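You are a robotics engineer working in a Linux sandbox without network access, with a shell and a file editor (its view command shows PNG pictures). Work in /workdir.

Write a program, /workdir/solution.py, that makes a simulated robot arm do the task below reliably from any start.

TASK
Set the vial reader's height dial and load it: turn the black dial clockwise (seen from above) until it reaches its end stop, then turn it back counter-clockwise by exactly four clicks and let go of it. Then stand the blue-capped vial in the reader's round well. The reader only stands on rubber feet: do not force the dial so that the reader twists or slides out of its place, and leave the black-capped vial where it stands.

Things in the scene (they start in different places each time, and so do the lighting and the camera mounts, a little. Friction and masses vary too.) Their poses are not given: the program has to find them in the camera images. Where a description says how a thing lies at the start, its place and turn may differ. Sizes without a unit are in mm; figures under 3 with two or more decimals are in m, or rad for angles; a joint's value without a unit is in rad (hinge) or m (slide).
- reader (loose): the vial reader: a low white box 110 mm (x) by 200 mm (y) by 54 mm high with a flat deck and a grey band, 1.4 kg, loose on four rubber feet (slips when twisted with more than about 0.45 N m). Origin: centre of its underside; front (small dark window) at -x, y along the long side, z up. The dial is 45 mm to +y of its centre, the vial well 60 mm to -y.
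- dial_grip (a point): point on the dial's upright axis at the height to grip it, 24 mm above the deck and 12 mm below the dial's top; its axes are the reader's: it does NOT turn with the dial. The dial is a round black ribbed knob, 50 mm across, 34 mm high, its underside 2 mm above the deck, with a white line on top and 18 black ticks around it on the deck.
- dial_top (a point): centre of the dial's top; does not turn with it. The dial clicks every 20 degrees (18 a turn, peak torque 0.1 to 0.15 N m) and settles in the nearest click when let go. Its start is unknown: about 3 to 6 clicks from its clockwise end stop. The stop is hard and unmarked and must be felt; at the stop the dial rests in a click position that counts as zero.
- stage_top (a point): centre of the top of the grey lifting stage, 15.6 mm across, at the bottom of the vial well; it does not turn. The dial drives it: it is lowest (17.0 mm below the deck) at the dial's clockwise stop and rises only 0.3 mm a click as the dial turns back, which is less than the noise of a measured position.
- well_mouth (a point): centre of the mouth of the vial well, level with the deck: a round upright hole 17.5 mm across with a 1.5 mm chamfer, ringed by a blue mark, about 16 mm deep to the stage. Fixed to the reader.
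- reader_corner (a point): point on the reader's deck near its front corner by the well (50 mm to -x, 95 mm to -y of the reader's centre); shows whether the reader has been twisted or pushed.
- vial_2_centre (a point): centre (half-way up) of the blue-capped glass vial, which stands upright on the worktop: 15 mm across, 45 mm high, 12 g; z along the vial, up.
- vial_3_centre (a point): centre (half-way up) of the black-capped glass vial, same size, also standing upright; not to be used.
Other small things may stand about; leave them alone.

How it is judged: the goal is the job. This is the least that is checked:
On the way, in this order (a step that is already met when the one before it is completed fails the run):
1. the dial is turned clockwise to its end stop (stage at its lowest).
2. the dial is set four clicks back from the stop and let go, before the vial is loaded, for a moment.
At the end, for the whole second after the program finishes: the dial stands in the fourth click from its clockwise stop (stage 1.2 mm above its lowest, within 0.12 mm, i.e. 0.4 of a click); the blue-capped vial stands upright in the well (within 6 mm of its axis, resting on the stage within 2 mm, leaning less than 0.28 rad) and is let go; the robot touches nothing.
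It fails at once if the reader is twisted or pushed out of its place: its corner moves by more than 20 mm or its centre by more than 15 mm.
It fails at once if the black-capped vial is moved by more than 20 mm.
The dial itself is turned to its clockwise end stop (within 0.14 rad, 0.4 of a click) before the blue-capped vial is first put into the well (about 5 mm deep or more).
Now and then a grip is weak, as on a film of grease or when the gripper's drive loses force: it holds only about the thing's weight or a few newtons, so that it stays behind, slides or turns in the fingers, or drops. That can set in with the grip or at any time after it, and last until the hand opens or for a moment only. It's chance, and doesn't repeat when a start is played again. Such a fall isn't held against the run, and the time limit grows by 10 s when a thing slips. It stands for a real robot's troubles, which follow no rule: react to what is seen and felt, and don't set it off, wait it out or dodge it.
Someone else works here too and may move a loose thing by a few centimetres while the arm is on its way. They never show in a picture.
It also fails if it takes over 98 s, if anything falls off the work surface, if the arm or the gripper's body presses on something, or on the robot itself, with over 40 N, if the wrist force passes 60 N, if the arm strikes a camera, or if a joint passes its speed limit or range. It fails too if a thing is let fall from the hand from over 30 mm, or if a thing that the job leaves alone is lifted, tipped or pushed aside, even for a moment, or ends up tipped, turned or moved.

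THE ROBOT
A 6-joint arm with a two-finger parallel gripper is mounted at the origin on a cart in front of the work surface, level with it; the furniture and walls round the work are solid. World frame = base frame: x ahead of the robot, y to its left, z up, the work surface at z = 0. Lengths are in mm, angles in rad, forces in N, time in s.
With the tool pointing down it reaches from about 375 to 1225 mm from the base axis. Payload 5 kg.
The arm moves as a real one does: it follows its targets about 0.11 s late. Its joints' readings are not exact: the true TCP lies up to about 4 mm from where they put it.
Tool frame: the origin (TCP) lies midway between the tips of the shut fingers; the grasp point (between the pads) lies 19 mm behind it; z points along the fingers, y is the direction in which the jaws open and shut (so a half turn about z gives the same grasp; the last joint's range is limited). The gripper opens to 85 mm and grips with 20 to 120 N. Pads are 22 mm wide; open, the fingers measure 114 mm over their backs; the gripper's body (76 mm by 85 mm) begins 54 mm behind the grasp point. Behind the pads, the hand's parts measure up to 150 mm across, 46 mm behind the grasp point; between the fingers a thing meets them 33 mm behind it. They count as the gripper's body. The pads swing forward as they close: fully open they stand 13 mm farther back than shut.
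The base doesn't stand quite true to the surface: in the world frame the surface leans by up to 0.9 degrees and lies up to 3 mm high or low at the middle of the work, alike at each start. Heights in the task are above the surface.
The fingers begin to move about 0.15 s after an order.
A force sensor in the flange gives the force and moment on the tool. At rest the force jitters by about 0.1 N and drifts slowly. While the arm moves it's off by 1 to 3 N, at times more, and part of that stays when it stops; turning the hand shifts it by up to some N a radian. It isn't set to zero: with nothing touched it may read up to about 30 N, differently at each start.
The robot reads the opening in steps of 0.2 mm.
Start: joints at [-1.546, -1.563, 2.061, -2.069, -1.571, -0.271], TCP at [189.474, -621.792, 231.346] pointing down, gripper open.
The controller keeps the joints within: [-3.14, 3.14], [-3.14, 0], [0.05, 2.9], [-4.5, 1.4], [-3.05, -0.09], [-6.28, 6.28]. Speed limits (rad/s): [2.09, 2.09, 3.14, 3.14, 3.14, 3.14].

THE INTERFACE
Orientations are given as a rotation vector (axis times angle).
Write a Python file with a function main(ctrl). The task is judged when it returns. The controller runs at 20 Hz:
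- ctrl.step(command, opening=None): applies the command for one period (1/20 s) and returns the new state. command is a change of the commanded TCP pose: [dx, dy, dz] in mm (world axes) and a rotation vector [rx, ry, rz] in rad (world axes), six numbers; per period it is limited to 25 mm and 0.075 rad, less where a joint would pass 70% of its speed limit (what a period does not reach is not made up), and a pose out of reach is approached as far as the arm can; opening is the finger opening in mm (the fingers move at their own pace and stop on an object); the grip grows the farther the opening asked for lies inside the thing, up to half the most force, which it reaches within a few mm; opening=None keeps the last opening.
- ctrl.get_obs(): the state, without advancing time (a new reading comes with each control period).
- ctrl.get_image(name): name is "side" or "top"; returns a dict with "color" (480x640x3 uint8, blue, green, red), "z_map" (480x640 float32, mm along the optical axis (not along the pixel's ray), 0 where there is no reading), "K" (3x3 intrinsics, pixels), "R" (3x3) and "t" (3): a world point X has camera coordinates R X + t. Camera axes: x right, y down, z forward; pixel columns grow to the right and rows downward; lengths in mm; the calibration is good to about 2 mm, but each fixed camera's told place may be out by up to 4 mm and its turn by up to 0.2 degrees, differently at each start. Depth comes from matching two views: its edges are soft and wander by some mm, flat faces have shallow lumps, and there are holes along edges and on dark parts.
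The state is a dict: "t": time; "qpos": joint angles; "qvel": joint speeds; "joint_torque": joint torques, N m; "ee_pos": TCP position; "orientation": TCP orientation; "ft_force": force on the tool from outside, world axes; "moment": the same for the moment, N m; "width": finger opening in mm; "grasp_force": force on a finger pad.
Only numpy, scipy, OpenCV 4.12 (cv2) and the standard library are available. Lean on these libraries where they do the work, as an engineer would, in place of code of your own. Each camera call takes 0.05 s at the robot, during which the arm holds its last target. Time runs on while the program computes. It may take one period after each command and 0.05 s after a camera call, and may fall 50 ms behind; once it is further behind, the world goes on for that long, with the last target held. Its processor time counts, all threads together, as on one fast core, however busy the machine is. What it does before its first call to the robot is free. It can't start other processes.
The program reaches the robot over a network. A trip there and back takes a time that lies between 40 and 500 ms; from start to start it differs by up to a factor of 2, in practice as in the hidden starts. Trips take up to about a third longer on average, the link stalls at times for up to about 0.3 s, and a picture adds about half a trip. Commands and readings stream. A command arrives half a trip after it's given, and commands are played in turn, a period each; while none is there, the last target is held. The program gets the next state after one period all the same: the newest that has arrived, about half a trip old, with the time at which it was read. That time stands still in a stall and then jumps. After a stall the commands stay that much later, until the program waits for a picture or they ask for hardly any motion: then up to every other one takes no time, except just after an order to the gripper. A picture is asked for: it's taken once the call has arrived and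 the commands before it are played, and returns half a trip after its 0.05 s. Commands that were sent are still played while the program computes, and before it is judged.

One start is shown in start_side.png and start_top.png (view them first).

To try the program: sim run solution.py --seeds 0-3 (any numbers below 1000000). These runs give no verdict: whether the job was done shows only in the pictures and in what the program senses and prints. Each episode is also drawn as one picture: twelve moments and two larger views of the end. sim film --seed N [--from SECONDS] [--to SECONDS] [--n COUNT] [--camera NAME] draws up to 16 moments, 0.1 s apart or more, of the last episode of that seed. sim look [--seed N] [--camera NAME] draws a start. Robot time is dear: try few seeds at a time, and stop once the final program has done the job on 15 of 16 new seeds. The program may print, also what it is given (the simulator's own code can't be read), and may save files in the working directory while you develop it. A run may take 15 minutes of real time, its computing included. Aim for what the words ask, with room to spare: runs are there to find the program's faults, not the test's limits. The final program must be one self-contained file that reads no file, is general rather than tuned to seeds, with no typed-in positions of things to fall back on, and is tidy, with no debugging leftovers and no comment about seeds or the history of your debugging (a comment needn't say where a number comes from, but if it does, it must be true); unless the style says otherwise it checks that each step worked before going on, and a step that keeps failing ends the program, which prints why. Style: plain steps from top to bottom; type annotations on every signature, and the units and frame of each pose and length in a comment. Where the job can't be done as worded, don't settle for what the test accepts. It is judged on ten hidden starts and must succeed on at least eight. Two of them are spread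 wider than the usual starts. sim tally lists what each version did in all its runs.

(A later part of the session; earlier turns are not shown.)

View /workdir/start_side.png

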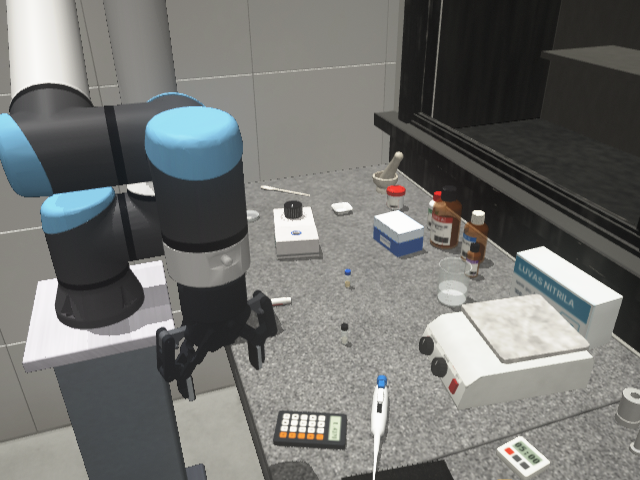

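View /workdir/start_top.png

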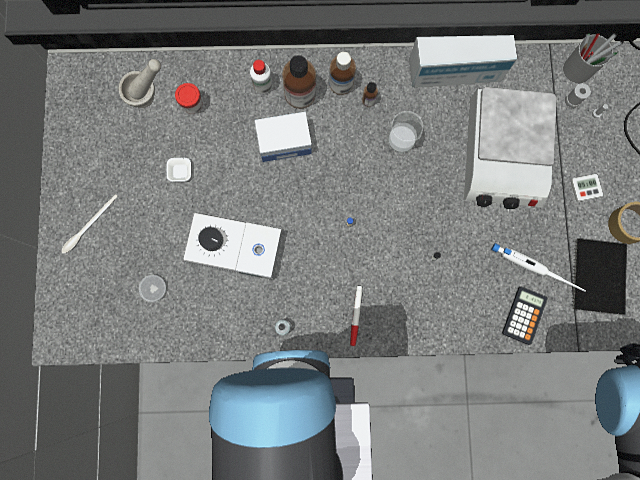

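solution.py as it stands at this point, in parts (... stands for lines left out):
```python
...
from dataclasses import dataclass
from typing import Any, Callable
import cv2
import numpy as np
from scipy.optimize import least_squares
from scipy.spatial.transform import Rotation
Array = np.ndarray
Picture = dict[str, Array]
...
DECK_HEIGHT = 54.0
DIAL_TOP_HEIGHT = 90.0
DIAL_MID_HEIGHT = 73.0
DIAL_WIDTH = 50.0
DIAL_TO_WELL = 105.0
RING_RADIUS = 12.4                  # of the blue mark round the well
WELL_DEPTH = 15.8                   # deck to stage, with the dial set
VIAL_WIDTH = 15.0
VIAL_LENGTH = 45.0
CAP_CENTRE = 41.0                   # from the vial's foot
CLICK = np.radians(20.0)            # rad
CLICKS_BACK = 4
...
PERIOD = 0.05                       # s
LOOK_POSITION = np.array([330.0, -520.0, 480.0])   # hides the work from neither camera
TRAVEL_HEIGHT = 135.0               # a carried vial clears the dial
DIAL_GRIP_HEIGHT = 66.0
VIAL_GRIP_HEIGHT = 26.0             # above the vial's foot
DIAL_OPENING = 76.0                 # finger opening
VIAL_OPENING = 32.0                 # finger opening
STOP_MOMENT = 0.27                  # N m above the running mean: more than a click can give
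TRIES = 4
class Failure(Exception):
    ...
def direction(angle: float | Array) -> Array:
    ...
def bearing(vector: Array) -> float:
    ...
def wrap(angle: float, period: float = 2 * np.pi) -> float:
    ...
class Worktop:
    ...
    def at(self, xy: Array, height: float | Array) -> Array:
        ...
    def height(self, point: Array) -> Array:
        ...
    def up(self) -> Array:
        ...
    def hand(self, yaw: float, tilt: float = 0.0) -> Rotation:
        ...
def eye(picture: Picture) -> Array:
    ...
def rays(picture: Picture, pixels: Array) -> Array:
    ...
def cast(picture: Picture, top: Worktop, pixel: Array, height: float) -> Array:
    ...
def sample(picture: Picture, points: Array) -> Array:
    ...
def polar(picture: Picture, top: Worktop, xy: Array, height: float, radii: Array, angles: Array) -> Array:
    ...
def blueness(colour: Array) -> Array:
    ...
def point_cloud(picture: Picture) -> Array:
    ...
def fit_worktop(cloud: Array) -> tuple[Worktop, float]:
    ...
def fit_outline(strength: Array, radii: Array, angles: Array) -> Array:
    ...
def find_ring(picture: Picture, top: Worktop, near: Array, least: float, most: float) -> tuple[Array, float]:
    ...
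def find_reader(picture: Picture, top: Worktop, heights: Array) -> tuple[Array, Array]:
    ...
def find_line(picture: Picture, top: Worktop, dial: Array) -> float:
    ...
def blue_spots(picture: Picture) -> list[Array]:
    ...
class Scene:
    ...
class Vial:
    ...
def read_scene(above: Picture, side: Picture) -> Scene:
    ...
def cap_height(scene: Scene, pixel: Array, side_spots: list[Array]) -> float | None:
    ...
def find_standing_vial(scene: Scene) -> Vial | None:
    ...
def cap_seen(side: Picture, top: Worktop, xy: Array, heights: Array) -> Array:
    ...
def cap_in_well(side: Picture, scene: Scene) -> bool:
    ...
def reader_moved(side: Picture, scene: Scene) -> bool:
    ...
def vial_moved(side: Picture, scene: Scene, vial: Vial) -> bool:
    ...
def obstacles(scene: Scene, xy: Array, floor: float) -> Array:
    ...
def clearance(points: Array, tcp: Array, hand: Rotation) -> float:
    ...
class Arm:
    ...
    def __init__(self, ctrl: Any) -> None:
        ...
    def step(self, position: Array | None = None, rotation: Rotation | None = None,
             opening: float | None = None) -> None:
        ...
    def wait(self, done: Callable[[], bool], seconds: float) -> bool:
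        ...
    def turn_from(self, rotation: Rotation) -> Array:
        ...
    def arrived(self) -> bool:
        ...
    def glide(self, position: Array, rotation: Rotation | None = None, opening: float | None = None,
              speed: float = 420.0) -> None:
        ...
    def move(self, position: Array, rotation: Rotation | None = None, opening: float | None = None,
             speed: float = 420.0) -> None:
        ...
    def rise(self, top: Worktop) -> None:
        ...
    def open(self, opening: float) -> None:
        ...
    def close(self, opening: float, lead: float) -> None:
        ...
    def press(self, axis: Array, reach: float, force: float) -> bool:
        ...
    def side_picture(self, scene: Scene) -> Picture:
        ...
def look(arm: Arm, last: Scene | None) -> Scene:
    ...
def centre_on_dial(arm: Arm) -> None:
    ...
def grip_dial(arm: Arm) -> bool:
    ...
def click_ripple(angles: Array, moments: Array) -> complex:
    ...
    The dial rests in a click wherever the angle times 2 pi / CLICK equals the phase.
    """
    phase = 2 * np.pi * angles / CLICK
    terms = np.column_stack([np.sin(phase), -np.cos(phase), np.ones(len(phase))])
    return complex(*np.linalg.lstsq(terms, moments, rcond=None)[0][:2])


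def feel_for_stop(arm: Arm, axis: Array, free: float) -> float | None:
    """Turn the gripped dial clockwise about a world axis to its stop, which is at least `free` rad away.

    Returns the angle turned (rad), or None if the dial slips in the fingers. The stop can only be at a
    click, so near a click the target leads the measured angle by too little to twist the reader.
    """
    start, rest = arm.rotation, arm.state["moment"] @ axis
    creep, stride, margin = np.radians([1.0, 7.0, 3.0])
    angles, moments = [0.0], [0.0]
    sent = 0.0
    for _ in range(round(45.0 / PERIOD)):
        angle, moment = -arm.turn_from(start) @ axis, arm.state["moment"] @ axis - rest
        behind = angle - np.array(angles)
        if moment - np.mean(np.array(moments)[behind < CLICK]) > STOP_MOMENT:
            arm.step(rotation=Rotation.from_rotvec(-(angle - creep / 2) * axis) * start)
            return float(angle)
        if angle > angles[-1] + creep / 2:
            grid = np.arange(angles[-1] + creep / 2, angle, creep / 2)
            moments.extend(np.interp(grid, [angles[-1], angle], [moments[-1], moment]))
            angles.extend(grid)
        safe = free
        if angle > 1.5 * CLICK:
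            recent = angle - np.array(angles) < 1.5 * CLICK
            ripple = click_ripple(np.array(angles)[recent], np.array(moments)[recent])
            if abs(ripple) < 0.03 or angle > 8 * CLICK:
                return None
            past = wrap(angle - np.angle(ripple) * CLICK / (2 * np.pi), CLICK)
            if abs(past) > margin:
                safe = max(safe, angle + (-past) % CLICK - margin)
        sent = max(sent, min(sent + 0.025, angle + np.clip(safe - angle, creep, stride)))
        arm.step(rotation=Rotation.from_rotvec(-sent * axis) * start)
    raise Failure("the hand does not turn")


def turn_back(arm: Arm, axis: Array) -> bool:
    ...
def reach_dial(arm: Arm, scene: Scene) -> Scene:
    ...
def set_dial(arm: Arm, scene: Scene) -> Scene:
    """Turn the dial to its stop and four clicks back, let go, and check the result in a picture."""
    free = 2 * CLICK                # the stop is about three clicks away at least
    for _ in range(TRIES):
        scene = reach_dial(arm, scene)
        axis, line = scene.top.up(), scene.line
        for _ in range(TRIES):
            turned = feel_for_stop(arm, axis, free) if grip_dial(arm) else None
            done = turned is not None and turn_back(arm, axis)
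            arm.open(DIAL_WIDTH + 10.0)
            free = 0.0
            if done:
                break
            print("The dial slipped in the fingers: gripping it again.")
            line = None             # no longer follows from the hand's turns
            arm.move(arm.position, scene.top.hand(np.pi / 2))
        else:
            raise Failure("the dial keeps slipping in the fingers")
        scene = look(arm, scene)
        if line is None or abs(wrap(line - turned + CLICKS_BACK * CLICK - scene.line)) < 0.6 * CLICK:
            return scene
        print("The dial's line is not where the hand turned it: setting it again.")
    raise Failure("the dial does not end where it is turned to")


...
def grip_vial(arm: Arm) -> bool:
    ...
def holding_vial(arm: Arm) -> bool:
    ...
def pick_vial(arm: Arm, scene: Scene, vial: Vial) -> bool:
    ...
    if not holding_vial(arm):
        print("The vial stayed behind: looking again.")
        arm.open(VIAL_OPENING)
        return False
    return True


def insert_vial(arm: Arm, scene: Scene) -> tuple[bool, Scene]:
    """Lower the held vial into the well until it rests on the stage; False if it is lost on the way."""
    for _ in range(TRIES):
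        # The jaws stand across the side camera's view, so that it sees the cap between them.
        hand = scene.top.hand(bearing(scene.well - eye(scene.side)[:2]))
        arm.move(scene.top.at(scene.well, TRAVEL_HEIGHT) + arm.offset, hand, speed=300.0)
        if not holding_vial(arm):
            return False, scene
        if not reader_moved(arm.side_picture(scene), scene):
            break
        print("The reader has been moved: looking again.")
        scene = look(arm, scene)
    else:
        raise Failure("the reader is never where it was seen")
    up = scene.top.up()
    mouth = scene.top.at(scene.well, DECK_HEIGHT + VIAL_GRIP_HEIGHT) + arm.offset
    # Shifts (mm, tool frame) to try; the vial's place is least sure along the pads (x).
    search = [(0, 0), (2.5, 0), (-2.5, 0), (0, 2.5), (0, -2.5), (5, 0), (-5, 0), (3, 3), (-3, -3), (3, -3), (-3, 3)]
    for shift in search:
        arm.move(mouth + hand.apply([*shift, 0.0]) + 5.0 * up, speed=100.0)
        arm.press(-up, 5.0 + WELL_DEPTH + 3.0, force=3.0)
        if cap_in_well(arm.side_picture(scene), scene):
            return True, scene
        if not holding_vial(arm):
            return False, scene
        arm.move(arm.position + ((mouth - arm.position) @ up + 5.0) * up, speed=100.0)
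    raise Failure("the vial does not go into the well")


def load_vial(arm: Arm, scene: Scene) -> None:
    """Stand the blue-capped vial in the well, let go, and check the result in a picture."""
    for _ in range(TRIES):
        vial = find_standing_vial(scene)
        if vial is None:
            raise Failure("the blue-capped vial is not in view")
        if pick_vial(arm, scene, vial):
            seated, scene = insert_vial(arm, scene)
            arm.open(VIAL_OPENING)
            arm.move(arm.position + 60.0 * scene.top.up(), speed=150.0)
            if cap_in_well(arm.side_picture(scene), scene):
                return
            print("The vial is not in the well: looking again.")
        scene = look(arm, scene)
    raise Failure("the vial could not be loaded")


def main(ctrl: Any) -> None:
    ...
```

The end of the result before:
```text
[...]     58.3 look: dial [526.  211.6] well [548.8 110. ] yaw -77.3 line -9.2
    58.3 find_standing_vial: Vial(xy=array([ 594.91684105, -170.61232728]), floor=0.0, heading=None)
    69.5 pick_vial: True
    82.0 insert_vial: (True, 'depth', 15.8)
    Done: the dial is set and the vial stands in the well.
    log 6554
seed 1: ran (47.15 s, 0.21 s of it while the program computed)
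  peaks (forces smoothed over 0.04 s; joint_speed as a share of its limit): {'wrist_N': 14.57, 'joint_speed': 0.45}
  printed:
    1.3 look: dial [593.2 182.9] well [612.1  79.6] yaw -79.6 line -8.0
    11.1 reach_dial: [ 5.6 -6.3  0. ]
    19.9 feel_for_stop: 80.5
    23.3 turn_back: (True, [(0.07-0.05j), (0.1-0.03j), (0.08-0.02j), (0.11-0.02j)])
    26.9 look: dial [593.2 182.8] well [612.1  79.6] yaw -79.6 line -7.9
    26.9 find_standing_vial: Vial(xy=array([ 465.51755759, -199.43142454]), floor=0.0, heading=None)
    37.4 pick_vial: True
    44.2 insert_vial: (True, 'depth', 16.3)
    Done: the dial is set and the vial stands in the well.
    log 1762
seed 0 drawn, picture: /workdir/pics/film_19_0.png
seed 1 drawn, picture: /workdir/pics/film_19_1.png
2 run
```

```bash
cd /workdir; python3 pl.py data/r6554.pkl
```

View /workdir/pics/p.png

View /workdir/pics/film_19_0.png

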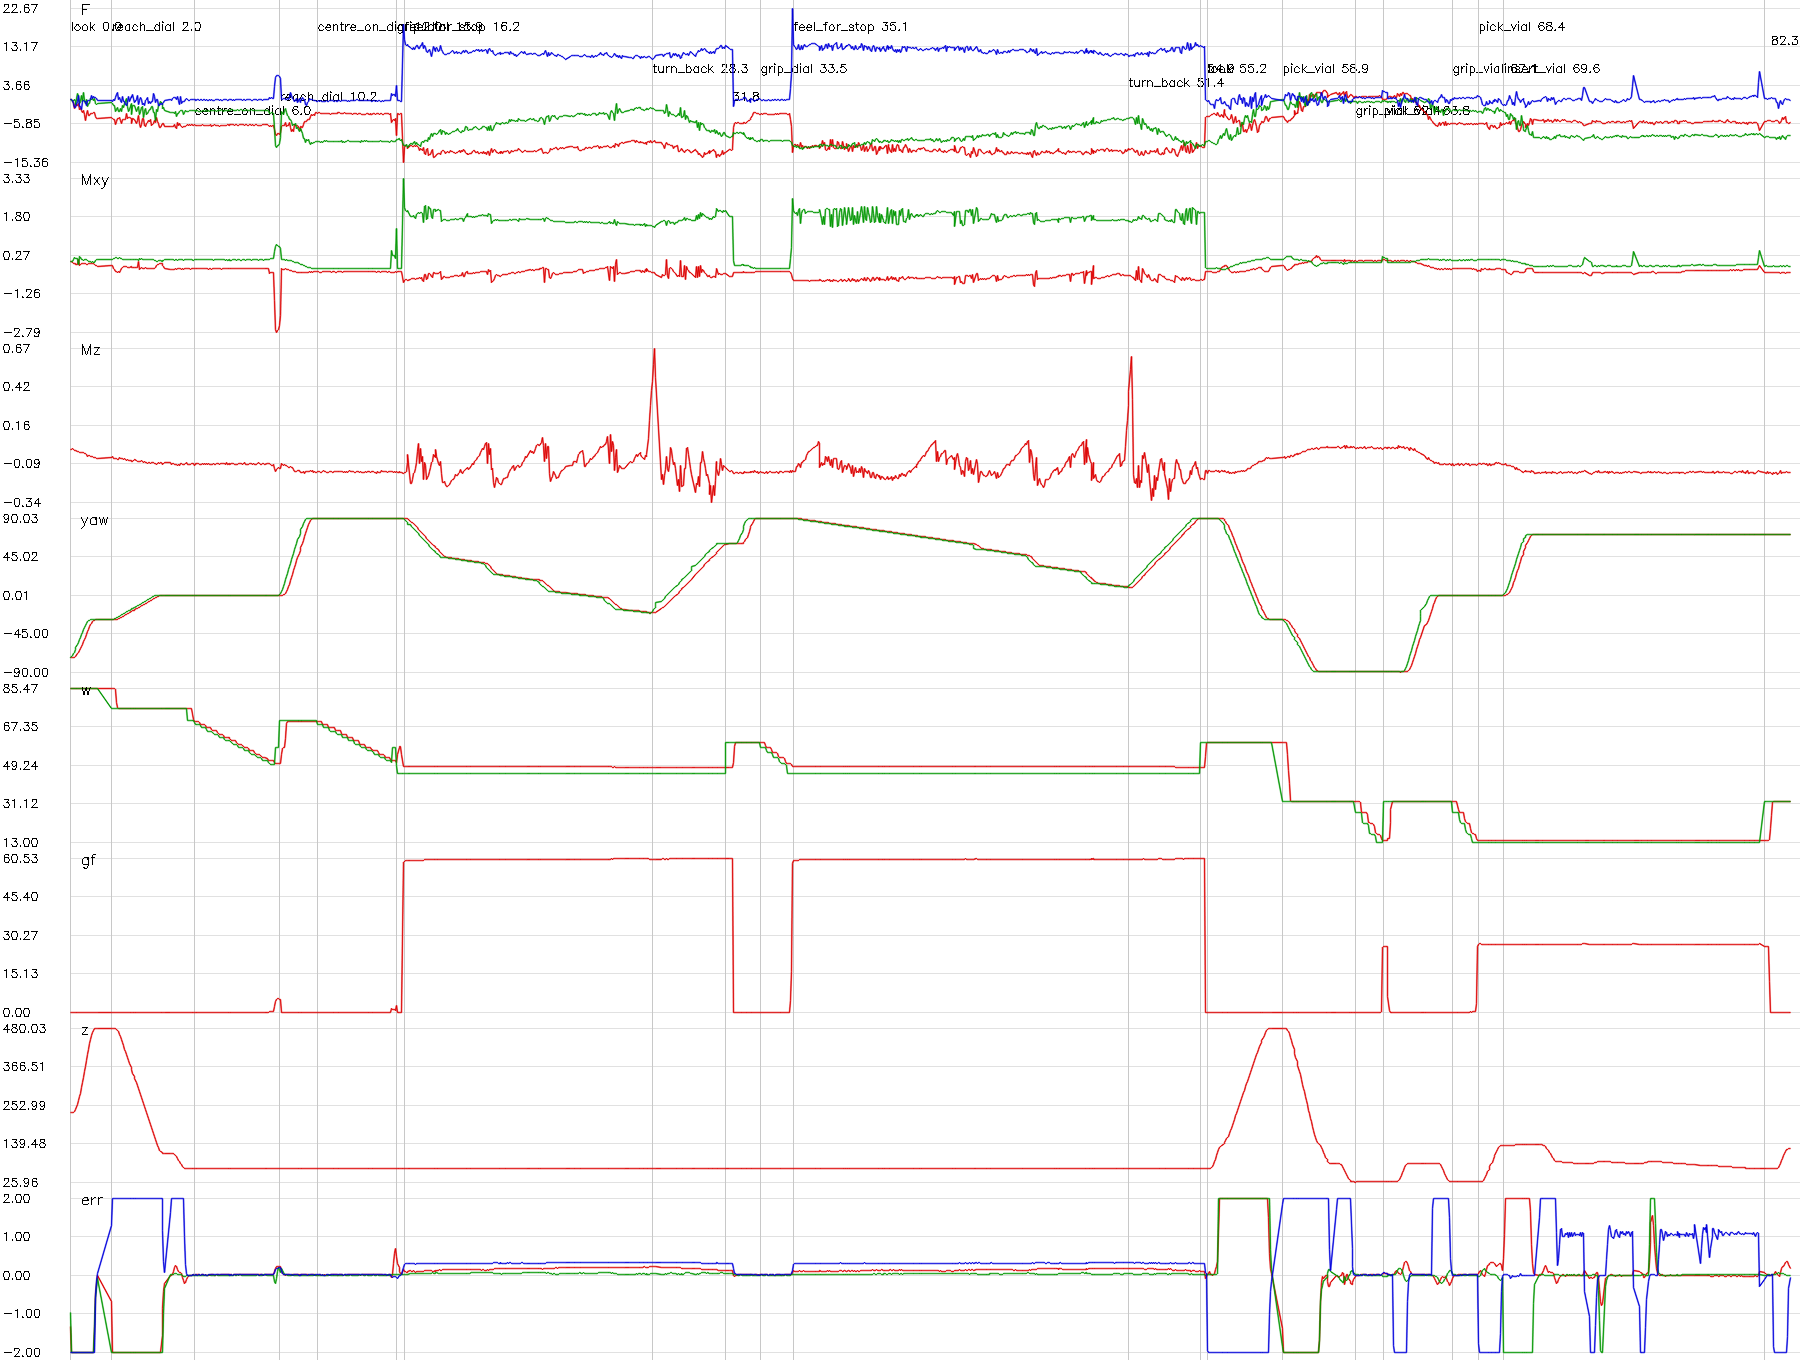

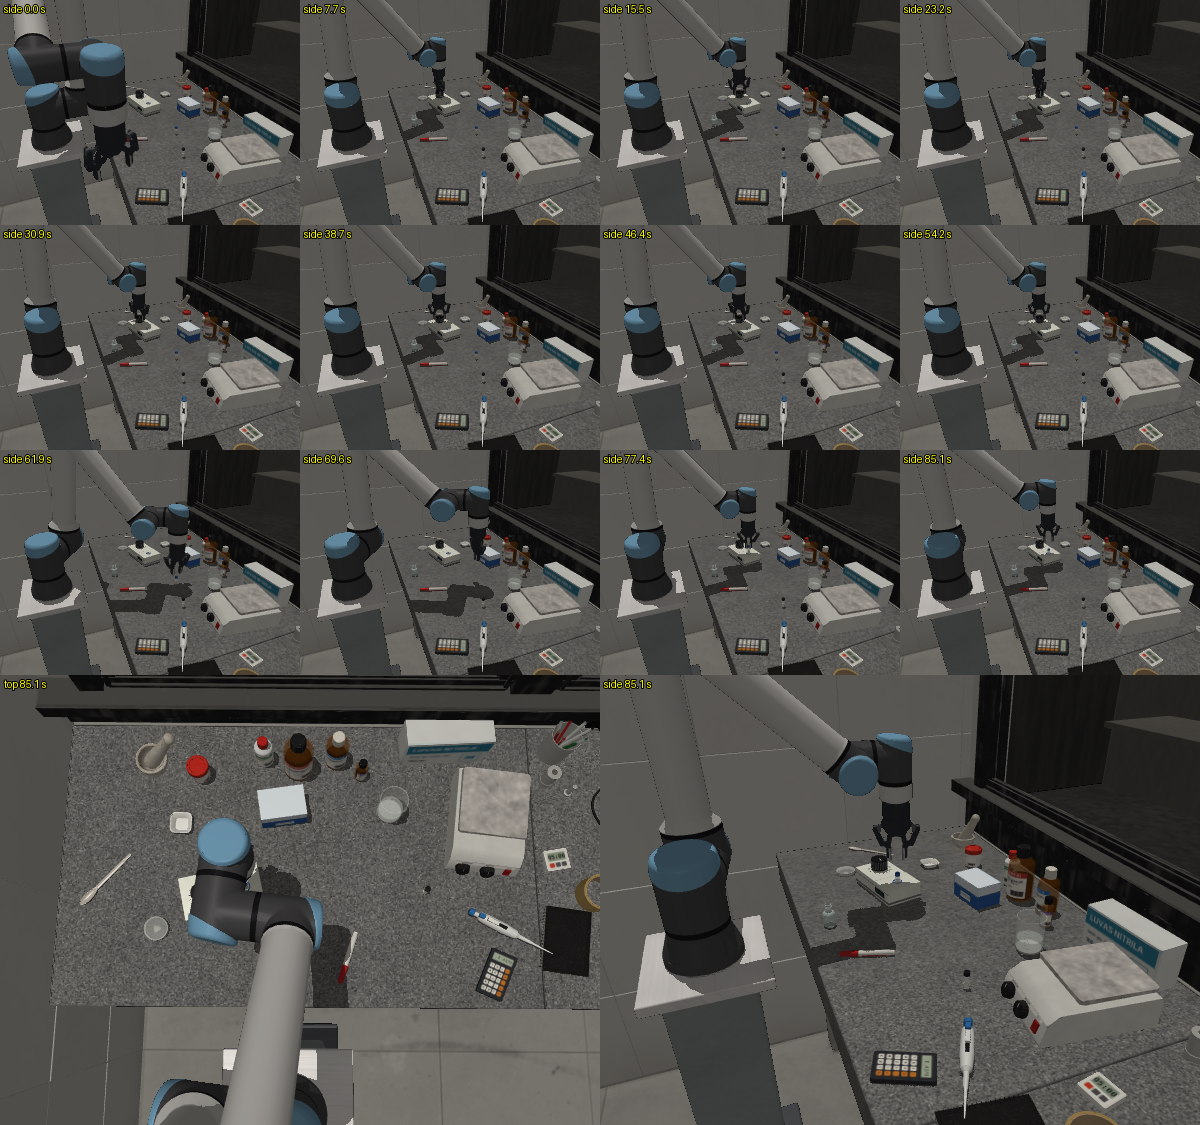

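```bash
cd /workdir; cat > ma.py <<'E'
import pickle,sys,numpy as np,cv2,itertools
from scipy.spatial.transform import Rotation as Rot
yaw=lambda r:np.degrees(np.unwrap(np.arctan2(*Rot.from_rotvec(r).apply([1,0,0]).T[1::-1])))
out=[]
for k in sys.argv[1:]:
    L,_=pickle.load(open(f'data/r{k}.pkl','rb'))
    for tag,g in itertools.groupby(L,lambda l:l['tag']):
        g=list(g)
        if tag not in('feel_for_stop','turn_back'):continue
        y=yaw([l['orientation'] for l in g]);m=np.array([l['moment'][2] for l in g])
        if tag=='feel_for_stop':
            im=np.full((260,900,3),255,np.uint8);out.append(im);m0=m[0];y0=y[-1]
            for v in np.arange(-.3,.8,.1):cv2.line(im,(0,int(180-v*230)),(900,int(180-v*230)),(150,)*3 if abs(v)<.01 else (225,)*3)
            for a in range(0,140,20):cv2.line(im,(40+a*6,0),(40+a*6,260),(200,)*3)
            cv2.putText(im,f"{k} t={g[0]['t']:.0f} gf={min(l['grasp_force'] for l in g):.0f}",(600,20),0,.6,(0,0,0))
        cv2.polylines(im,[np.c_[40+(y-y0)*6,180-(m-m0)*230].astype(np.int32)],False,(0,0,220) if tag=='feel_for_stop' else (220,0,0),1,cv2.LINE_AA)
if len(out)%2: out.append(out[0]*0+255)
cv2.imwrite('pics/p.png',np.vstack([np.hstack(out[i:i+2]) for i in range(0,len(out),2)]))
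E
python3 ma.py 6554 1762; cat > ins.py <<'E'
import pickle,sys,numpy as np
np.set_printoptions(precision=2,suppress=True,linewidth=200)
for k in sys.argv[1:]:
    L,ims=pickle.load(open(f'data/r{k}.pkl','rb'))
    g=[l for l in L if l['tag']=='insert_vial' and l['ee_pos'][2]<86]
    for l in g:
        df=l['ft_force']-g[0]['ft_force'];dm=l['moment']-g[0]['moment']
        if np.abs(dm[:2]).max()>.06 or df[2]>1.2: print(round(l['t'],2),l['ee_pos'],df,dm,round(l['width'],1))
    print()
E
python3 ins.py 6554 1762
```

View /workdir/pics/p.png

```text
73.41 [547.99 109.36  79.98] [-1.01 -0.94  1.54] [-0.04  0.08  0.01] 13.5
73.46 [548.05 109.35  79.77] [-1.6  -1.06  3.34] [-0.05  0.24  0.01] 13.5
73.52 [548.12 109.34  79.55] [-1.51 -0.59  3.35] [-0.01  0.33  0.02] 13.5
73.77 [547.9  109.35  79.76] [-0.99 -0.34  0.03] [-0.13  0.19  0.  ] 13.5
73.81 [547.89 109.36  79.84] [-1.08 -0.34 -0.01] [-0.12  0.18  0.  ] 13.5
73.85 [547.9  109.36  79.89] [-0.95 -0.22 -0.06] [-0.11  0.15 -0.01] 13.5
75.86 [548.83 111.72  80.23] [-1.01 -0.42  3.75] [-0.04  0.28  0.01] 13.5
75.91 [548.92 111.71  80.11] [-2.28 -0.55  6.47] [-0.06  0.6   0.02] 13.5
78.51 [547.17 107.02  78.69] [-0.79  0.01  0.85] [0.07 0.04 0.01] 13.5
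78.57 [547.17 107.02  78.4 ] [-0.7  -0.15  0.63] [0.07 0.04 0.01] 13.5
78.61 [547.17 107.02  78.18] [-0.66 -0.13  0.74] [0.07 0.05 0.01] 13.5
78.66 [547.17 107.03  77.93] [-0.79 -0.1   0.69] [0.07 0.05 0.01] 13.5
78.71 [547.17 107.02  77.68] [-0.97  0.03  0.68] [0.07 0.06 0.01] 13.5
78.75 [547.18 107.03  77.47] [-1.11  0.29  0.8 ] [0.08 0.06 0.01] 13.5
78.82 [547.18 107.03  77.13] [-0.9  -0.02  0.87] [0.07 0.05 0.02] 13.5
78.86 [547.18 107.03  76.93] [-0.82  0.03  0.53] [0.08 0.05 0.01] 13.5
78.88 [547.18 107.02  76.85] [-0.87  0.24  0.71] [0.08 0.05 0.01] 13.5
78.88 [547.18 107.02  76.85] [-0.87  0.24  0.71] [0.08 0.05 0.01] 13.5
78.88 [547.18 107.02  76.85] [-0.87  0.24  0.71] [0.08 0.05 0.01] 13.5
78.88 [547.18 107.02  76.85] [-0.87  0.24  0.71] [0.08 0.05 0.01] 13.5
78.88 [547.18 107.02  76.85] [-0.87  0.24  0.71] [0.08 0.05 0.01] 13.5
79.17 [547.18 107.03  75.84] [-0.87  0.15  0.9 ] [0.07 0.05 0.01] 13.5
79.22 [547.19 107.02  75.83] [-0.85  0.28  0.81] [0.09 0.05 0.01] 13.5
79.27 [547.19 107.03  75.8 ] [-0.88  0.22  1.03] [0.09 0.07 0.01] 13.5
79.31 [547.2  107.03  75.73] [-0.62 -0.04  0.89] [0.08 0.06 0.01] 13.5
79.36 [547.19 107.03  75.62] [-0.42  0.01  0.87] [0.08 0.04 0.01] 13.5
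79.41 [547.19 107.03  75.55] [-0.5  -0.01  0.98] [0.09 0.05 0.01] 13.5
79.46 [547.21 107.03  75.36] [-0.51  0.17  0.95] [0.09 0.05 0.01] 13.5
79.46 [547.21 107.03  75.36] [-0.51  0.17  0.95] [0.09 0.05 0.01] 13.5
79.46 [547.21 107.03  75.36] [-0.51  0.17  0.95] [0.09 0.05 0.01] 13.5
79.61 [547.19 107.03  74.51] [-0.47 -0.1   0.9 ] [0.07 0.04 0.01] 13.5
79.66 [547.19 107.03  74.36] [-0.58 -0.19  1.02] [0.08 0.04 0.01] 13.5
79.72 [547.19 107.03  74.26] [-0.55 -0.22  1.12] [0.07 0.05 0.01] 13.5
79.76 [547.2  107.03  74.18] [-0.35 -0.22  1.14] [0.08 0.04 0.01] 13.5
79.81 [547.2  107.03  74.08] [-0.4  -0.27  1.31] [0.09 0.06 0.01] 13.5
79.86 [547.22 107.03  73.89] [-0.47  0.    1.38] [0.09 0.06 0.  ] 13.5
79.9 [547.22 107.03  73.64] [-0.51  0.27  1.07] [0.09 0.05 0.01] 13.5
79.96 [547.21 107.04  73.27] [-0.59  0.16  0.35] [0.08 0.04 0.01] 13.5
80.01 [547.2  107.04  73.03] [-0.52 -0.1   0.29] [0.07 0.04 0.01] 13.5
80.05 [547.2  107.04  72.9 ] [-0.38 -0.42  0.51] [0.07 0.04 0.01] 13.5
80.12 [547.21 107.04  72.7 ] [-0.32  0.1   0.44] [0.09 0.04 0.01] 13.5
80.16 [547.22 107.04  72.52] [-0.53  0.01  0.48] [0.09 0.04 0.01] 13.5
80.21 [547.22 107.04  72.25] [-0.63  0.05  0.78] [0.09 0.04 0.01] 13.5
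80.26 [547.22 107.04  71.98] [-0.88 -0.15  0.8 ] [0.08 0.05 0.02] 13.5
80.31 [547.21 107.04  71.76] [-0.69 -0.01  0.82] [0.07 0.05 0.01] 13.5
80.36 [547.22 107.04  71.56] [-0.76 -0.13  0.73] [0.08 0.05 0.01] 13.5
80.41 [547.22 107.04  71.37] [-0.22  0.01  0.84] [0.08 0.04 0.  ] 13.5
80.46 [547.23 107.04  71.16] [-0.06 -0.    1.15] [0.09 0.04 0.01] 13.5
80.51 [547.23 107.04  70.91] [-0.46 -0.19  0.96] [0.09 0.04 0.01] 13.5
80.57 [547.23 107.04  70.63] [-0.44 -0.03  0.63] [0.08 0.04 0.01] 13.5
80.61 [547.23 107.04  70.45] [-0.7   0.31  0.77] [0.1  0.04 0.  ] 13.5
80.66 [547.23 107.04  70.24] [-0.76  0.12  0.52] [0.09 0.05 0.  ] 13.5
80.71 [547.23 107.04  70.04] [-0.59  0.05  0.62] [0.09 0.05 0.  ] 13.5
80.76 [547.23 107.05  69.81] [-0.52  0.15  0.53] [0.1  0.05 0.01] 13.5
80.81 [547.24 107.05  69.57] [-0.52  0.07  0.87] [0.09 0.05 0.01] 13.5
80.86 [547.24 107.04  69.34] [-0.62  0.25  0.78] [0.09 0.05 0.01] 13.5
80.92 [547.24 107.05  69.09] [-0.97  0.09  0.81] [0.1  0.06 0.01] 13.5
80.97 [547.24 107.05  68.88] [-0.68  0.06  0.62] [0.09 0.05 0.01] 13.5
81.01 [547.25 107.05  68.7 ] [-0.9  -0.15  0.77] [0.1  0.06 0.01] 13.5
81.06 [547.25 107.05  68.47] [-0.86 -0.25  0.84] [0.09 0.07 0.01] 13.5
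81.11 [547.25 107.05  68.24] [-0.95 -0.12  0.81] [0.08 0.07 0.01] 13.5
81.16 [547.25 107.05  68.  ] [-1.07 -0.11  0.44] [0.09 0.07 0.01] 13.5
81.21 [547.25 107.05  67.78] [-0.88  0.06  0.73] [0.09 0.07 0.02] 13.5
81.27 [547.25 107.05  67.54] [-0.82  0.15  1.02] [0.1  0.06 0.01] 13.5
81.32 [547.25 107.05  67.32] [-0.94  0.39  0.89] [0.11 0.06 0.01] 13.5
81.36 [547.25 107.05  67.14] [-1.06  0.59  1.04] [ 0.12  0.06 -0.  ] 13.5
81.41 [547.26 107.05  66.91] [-0.84  0.42  0.66] [0.12 0.06 0.01] 13.5
81.46 [547.26 107.05  66.68] [-1.17  0.14  0.75] [0.11 0.06 0.02] 13.5
81.51 [547.26 107.05  66.45] [-0.77  0.42  1.02] [0.11 0.07 0.  ] 13.5
81.56 [547.26 107.06  66.22] [-0.78  0.39  1.15] [0.12 0.07 0.01] 13.5
81.61 [547.26 107.06  66.01] [-0.8   0.62  1.14] [0.12 0.06 0.01] 13.5
81.67 [547.26 107.06  65.76] [-1.12  0.32  1.43] [0.12 0.07 0.01] 13.5
81.71 [547.27 107.06  65.58] [-0.8   0.52  1.19] [0.12 0.06 0.  ] 13.5
81.75 [547.27 107.06  65.39] [-0.78  0.41  1.49] [0.12 0.06 0.  ] 13.5
81.82 [547.27 107.06  65.08] [-0.83  0.37  1.5 ] [ 0.12  0.07 -0.  ] 13.5
81.87 [547.27 107.06  64.86] [-0.65  0.58  1.31] [0.13 0.06 0.01] 13.5
81.91 [547.27 107.06  64.67] [-0.95  0.22  1.06] [0.12 0.07 0.01] 13.5
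81.97 [547.3  107.06  64.45] [-1.82  0.41  4.63] [0.21 0.36 0.02] 13.5
82.01 [547.39 107.06  64.36] [-2.71  0.46  7.38] [0.27 0.61 0.01] 13.5

41.37 [617.71  73.31  80.24] [ 0.24 -0.06  0.4 ] [ 0.05  0.06 -0.01] 13.5
41.41 [617.69  73.32  80.  ] [-0.11  0.08  0.19] [ 0.06  0.07 -0.  ] 13.5
41.46 [617.69  73.32  79.73] [-0.31 -0.01  0.85] [0.07 0.09 0.  ] 13.5
41.52 [617.69  73.33  79.41] [0.04 0.1  0.53] [ 0.07  0.1  -0.  ] 13.5
41.56 [617.69  73.33  79.18] [0.01 0.45 0.43] [0.07 0.11 0.01] 13.5
41.61 [617.69  73.33  78.91] [-0.16  0.23  0.09] [ 0.07  0.11 -0.  ] 13.5
41.67 [617.69  73.33  78.6 ] [-0.46  0.47  0.07] [0.08 0.12 0.  ] 13.5
41.72 [617.69  73.34  78.31] [-0.47  0.19  0.1 ] [ 0.07  0.11 -0.  ] 13.5
41.77 [617.69  73.34  78.04] [-0.07 -0.06  0.4 ] [ 0.08  0.11 -0.  ] 13.5
41.81 [617.69  73.34  77.82] [-0.29 -0.12  0.51] [ 0.08  0.12 -0.01] 13.5
41.86 [617.7   73.34  77.54] [-0.47 -0.44  0.1 ] [ 0.08  0.13 -0.01] 13.5
41.92 [617.7   73.34  77.2 ] [-0.35  0.26  0.32] [ 0.08  0.12 -0.  ] 13.5
41.97 [617.7   73.34  76.92] [0.02 0.06 0.23] [0.07 0.12 0.  ] 13.5
42.02 [617.7   73.34  76.67] [-0.21  0.48  0.06] [ 0.08  0.12 -0.  ] 13.5
42.07 [617.7   73.34  76.4 ] [-0.03  0.24  0.07] [ 0.08  0.12 -0.01] 13.5
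42.12 [617.71  73.34  76.11] [ 0.22 -0.14  0.16] [ 0.07  0.12 -0.01] 13.5
42.17 [617.71  73.34  75.82] [-0.1   0.02  0.21] [ 0.07  0.11 -0.01] 13.5
42.21 [617.71  73.34  75.58] [-0.08  0.03  0.25] [ 0.07  0.11 -0.  ] 13.5
42.27 [617.71  73.35  75.27] [-0.25  0.09  0.23] [ 0.08  0.12 -0.  ] 13.5
42.32 [617.71  73.35  74.99] [0.17 0.13 0.27] [ 0.07  0.12 -0.  ] 13.5
42.36 [617.72  73.35  74.76] [0.19 0.12 0.1 ] [ 0.07  0.1  -0.  ] 13.5
42.42 [617.72  73.35  74.44] [-0.21  0.32 -0.03] [0.07 0.11 0.  ] 13.5
42.47 [617.72  73.35  74.16] [ 0.02  0.22 -0.19] [ 0.07  0.12 -0.  ] 13.5
42.52 [617.72  73.35  73.88] [ 0.24  0.24 -0.33] [ 0.06  0.11 -0.01] 13.5
42.57 [617.72  73.35  73.61] [-0.1   0.53 -0.09] [ 0.06  0.12 -0.  ] 13.5
42.62 [617.73  73.36  73.33] [-0.22  0.43 -0.27] [0.07 0.11 0.  ] 13.5
42.67 [617.73  73.35  73.05] [-0.12  0.45 -0.24] [0.07 0.12 0.  ] 13.5
42.71 [617.73  73.36  72.81] [-0.2   0.21 -0.32] [0.06 0.12 0.01] 13.5
42.77 [617.73  73.36  72.49] [-0.33 -0.28 -0.62] [ 0.05  0.11 -0.  ] 13.5
42.82 [617.73  73.36  72.21] [-0.2  -0.24 -0.45] [ 0.05  0.12 -0.  ] 13.5
42.87 [617.74  73.36  71.94] [-0.65 -0.4  -0.96] [ 0.05  0.11 -0.  ] 13.5
42.92 [617.74  73.36  71.67] [-0.48 -0.02 -0.52] [ 0.06  0.11 -0.  ] 13.5
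42.97 [617.74  73.36  71.38] [-0.06 -0.33 -0.68] [0.06 0.12 0.  ] 13.5
43.02 [617.74  73.36  71.1 ] [-0.51 -0.03 -0.14] [ 0.06  0.11 -0.  ] 13.5
43.07 [617.75  73.36  70.82] [-0.3  -0.36 -0.25] [ 0.06  0.1  -0.  ] 13.5
43.11 [617.75  73.36  70.59] [-0.6   0.18 -0.35] [ 0.06  0.12 -0.  ] 13.5
43.16 [617.75  73.36  70.32] [-0.33  0.01 -0.1 ] [0.06 0.1  0.  ] 13.5
43.21 [617.75  73.36  70.03] [-0.2   0.51 -0.25] [0.06 0.1  0.  ] 13.5
43.26 [617.75  73.37  69.75] [-0.28  0.27 -0.39] [0.06 0.1  0.  ] 13.5
43.32 [617.76  73.37  69.45] [-0.41  0.29 -0.33] [0.06 0.1  0.  ] 13.5
43.36 [617.76  73.37  69.23] [-0.2   0.28 -0.19] [0.05 0.11 0.  ] 13.5
43.42 [617.76  73.37  68.92] [ 0.1   0.05 -0.35] [ 0.05  0.1  -0.01] 13.5
43.47 [617.77  73.37  68.64] [ 0.15  0.23 -0.41] [ 0.05  0.1  -0.  ] 13.5
43.52 [617.77  73.37  68.35] [ 0.28  0.01 -0.32] [ 0.05  0.09 -0.01] 13.5
43.57 [617.77  73.37  68.09] [ 0.28 -0.02 -0.49] [ 0.05  0.1  -0.01] 13.5
43.61 [617.77  73.37  67.86] [ 0.36  0.1  -0.48] [ 0.05  0.1  -0.  ] 13.5
43.67 [617.77  73.38  67.53] [ 0.42 -0.15 -0.61] [ 0.05  0.09 -0.01] 13.5
43.72 [617.77  73.38  67.24] [ 0.51 -0.17 -0.47] [ 0.05  0.09 -0.01] 13.5
43.77 [617.78  73.38  66.97] [ 0.42 -0.25 -0.48] [ 0.05  0.09 -0.01] 13.5
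43.82 [617.78  73.38  66.71] [ 0.84 -0.19 -0.33] [ 0.04  0.09 -0.02] 13.5
43.87 [617.78  73.38  66.43] [ 0.5  -0.3  -0.14] [ 0.05  0.09 -0.01] 13.5
43.92 [617.78  73.38  66.14] [ 0.46 -0.51  0.01] [ 0.05  0.08 -0.01] 13.5
43.97 [617.79  73.38  65.86] [ 0.14 -0.25  0.26] [ 0.05  0.08 -0.01] 13.5
44.02 [617.79  73.38  65.59] [ 0.13 -0.2   0.2 ] [ 0.05  0.08 -0.01] 13.5
44.06 [617.79  73.38  65.36] [ 0.21 -0.33  0.04] [ 0.05  0.09 -0.  ] 13.5
44.12 [617.8   73.38  65.03] [-0.14 -0.32  2.05] [ 0.05  0.13 -0.  ] 13.5
44.16 [617.91  73.37  64.9 ] [-0.94 -0.08  6.13] [ 0.16  0.48 -0.01] 13.5
44.22 [618.09  73.36  64.79] [-2.37  0.35 10.2 ] [ 0.27  0.91 -0.  ] 13.5
```

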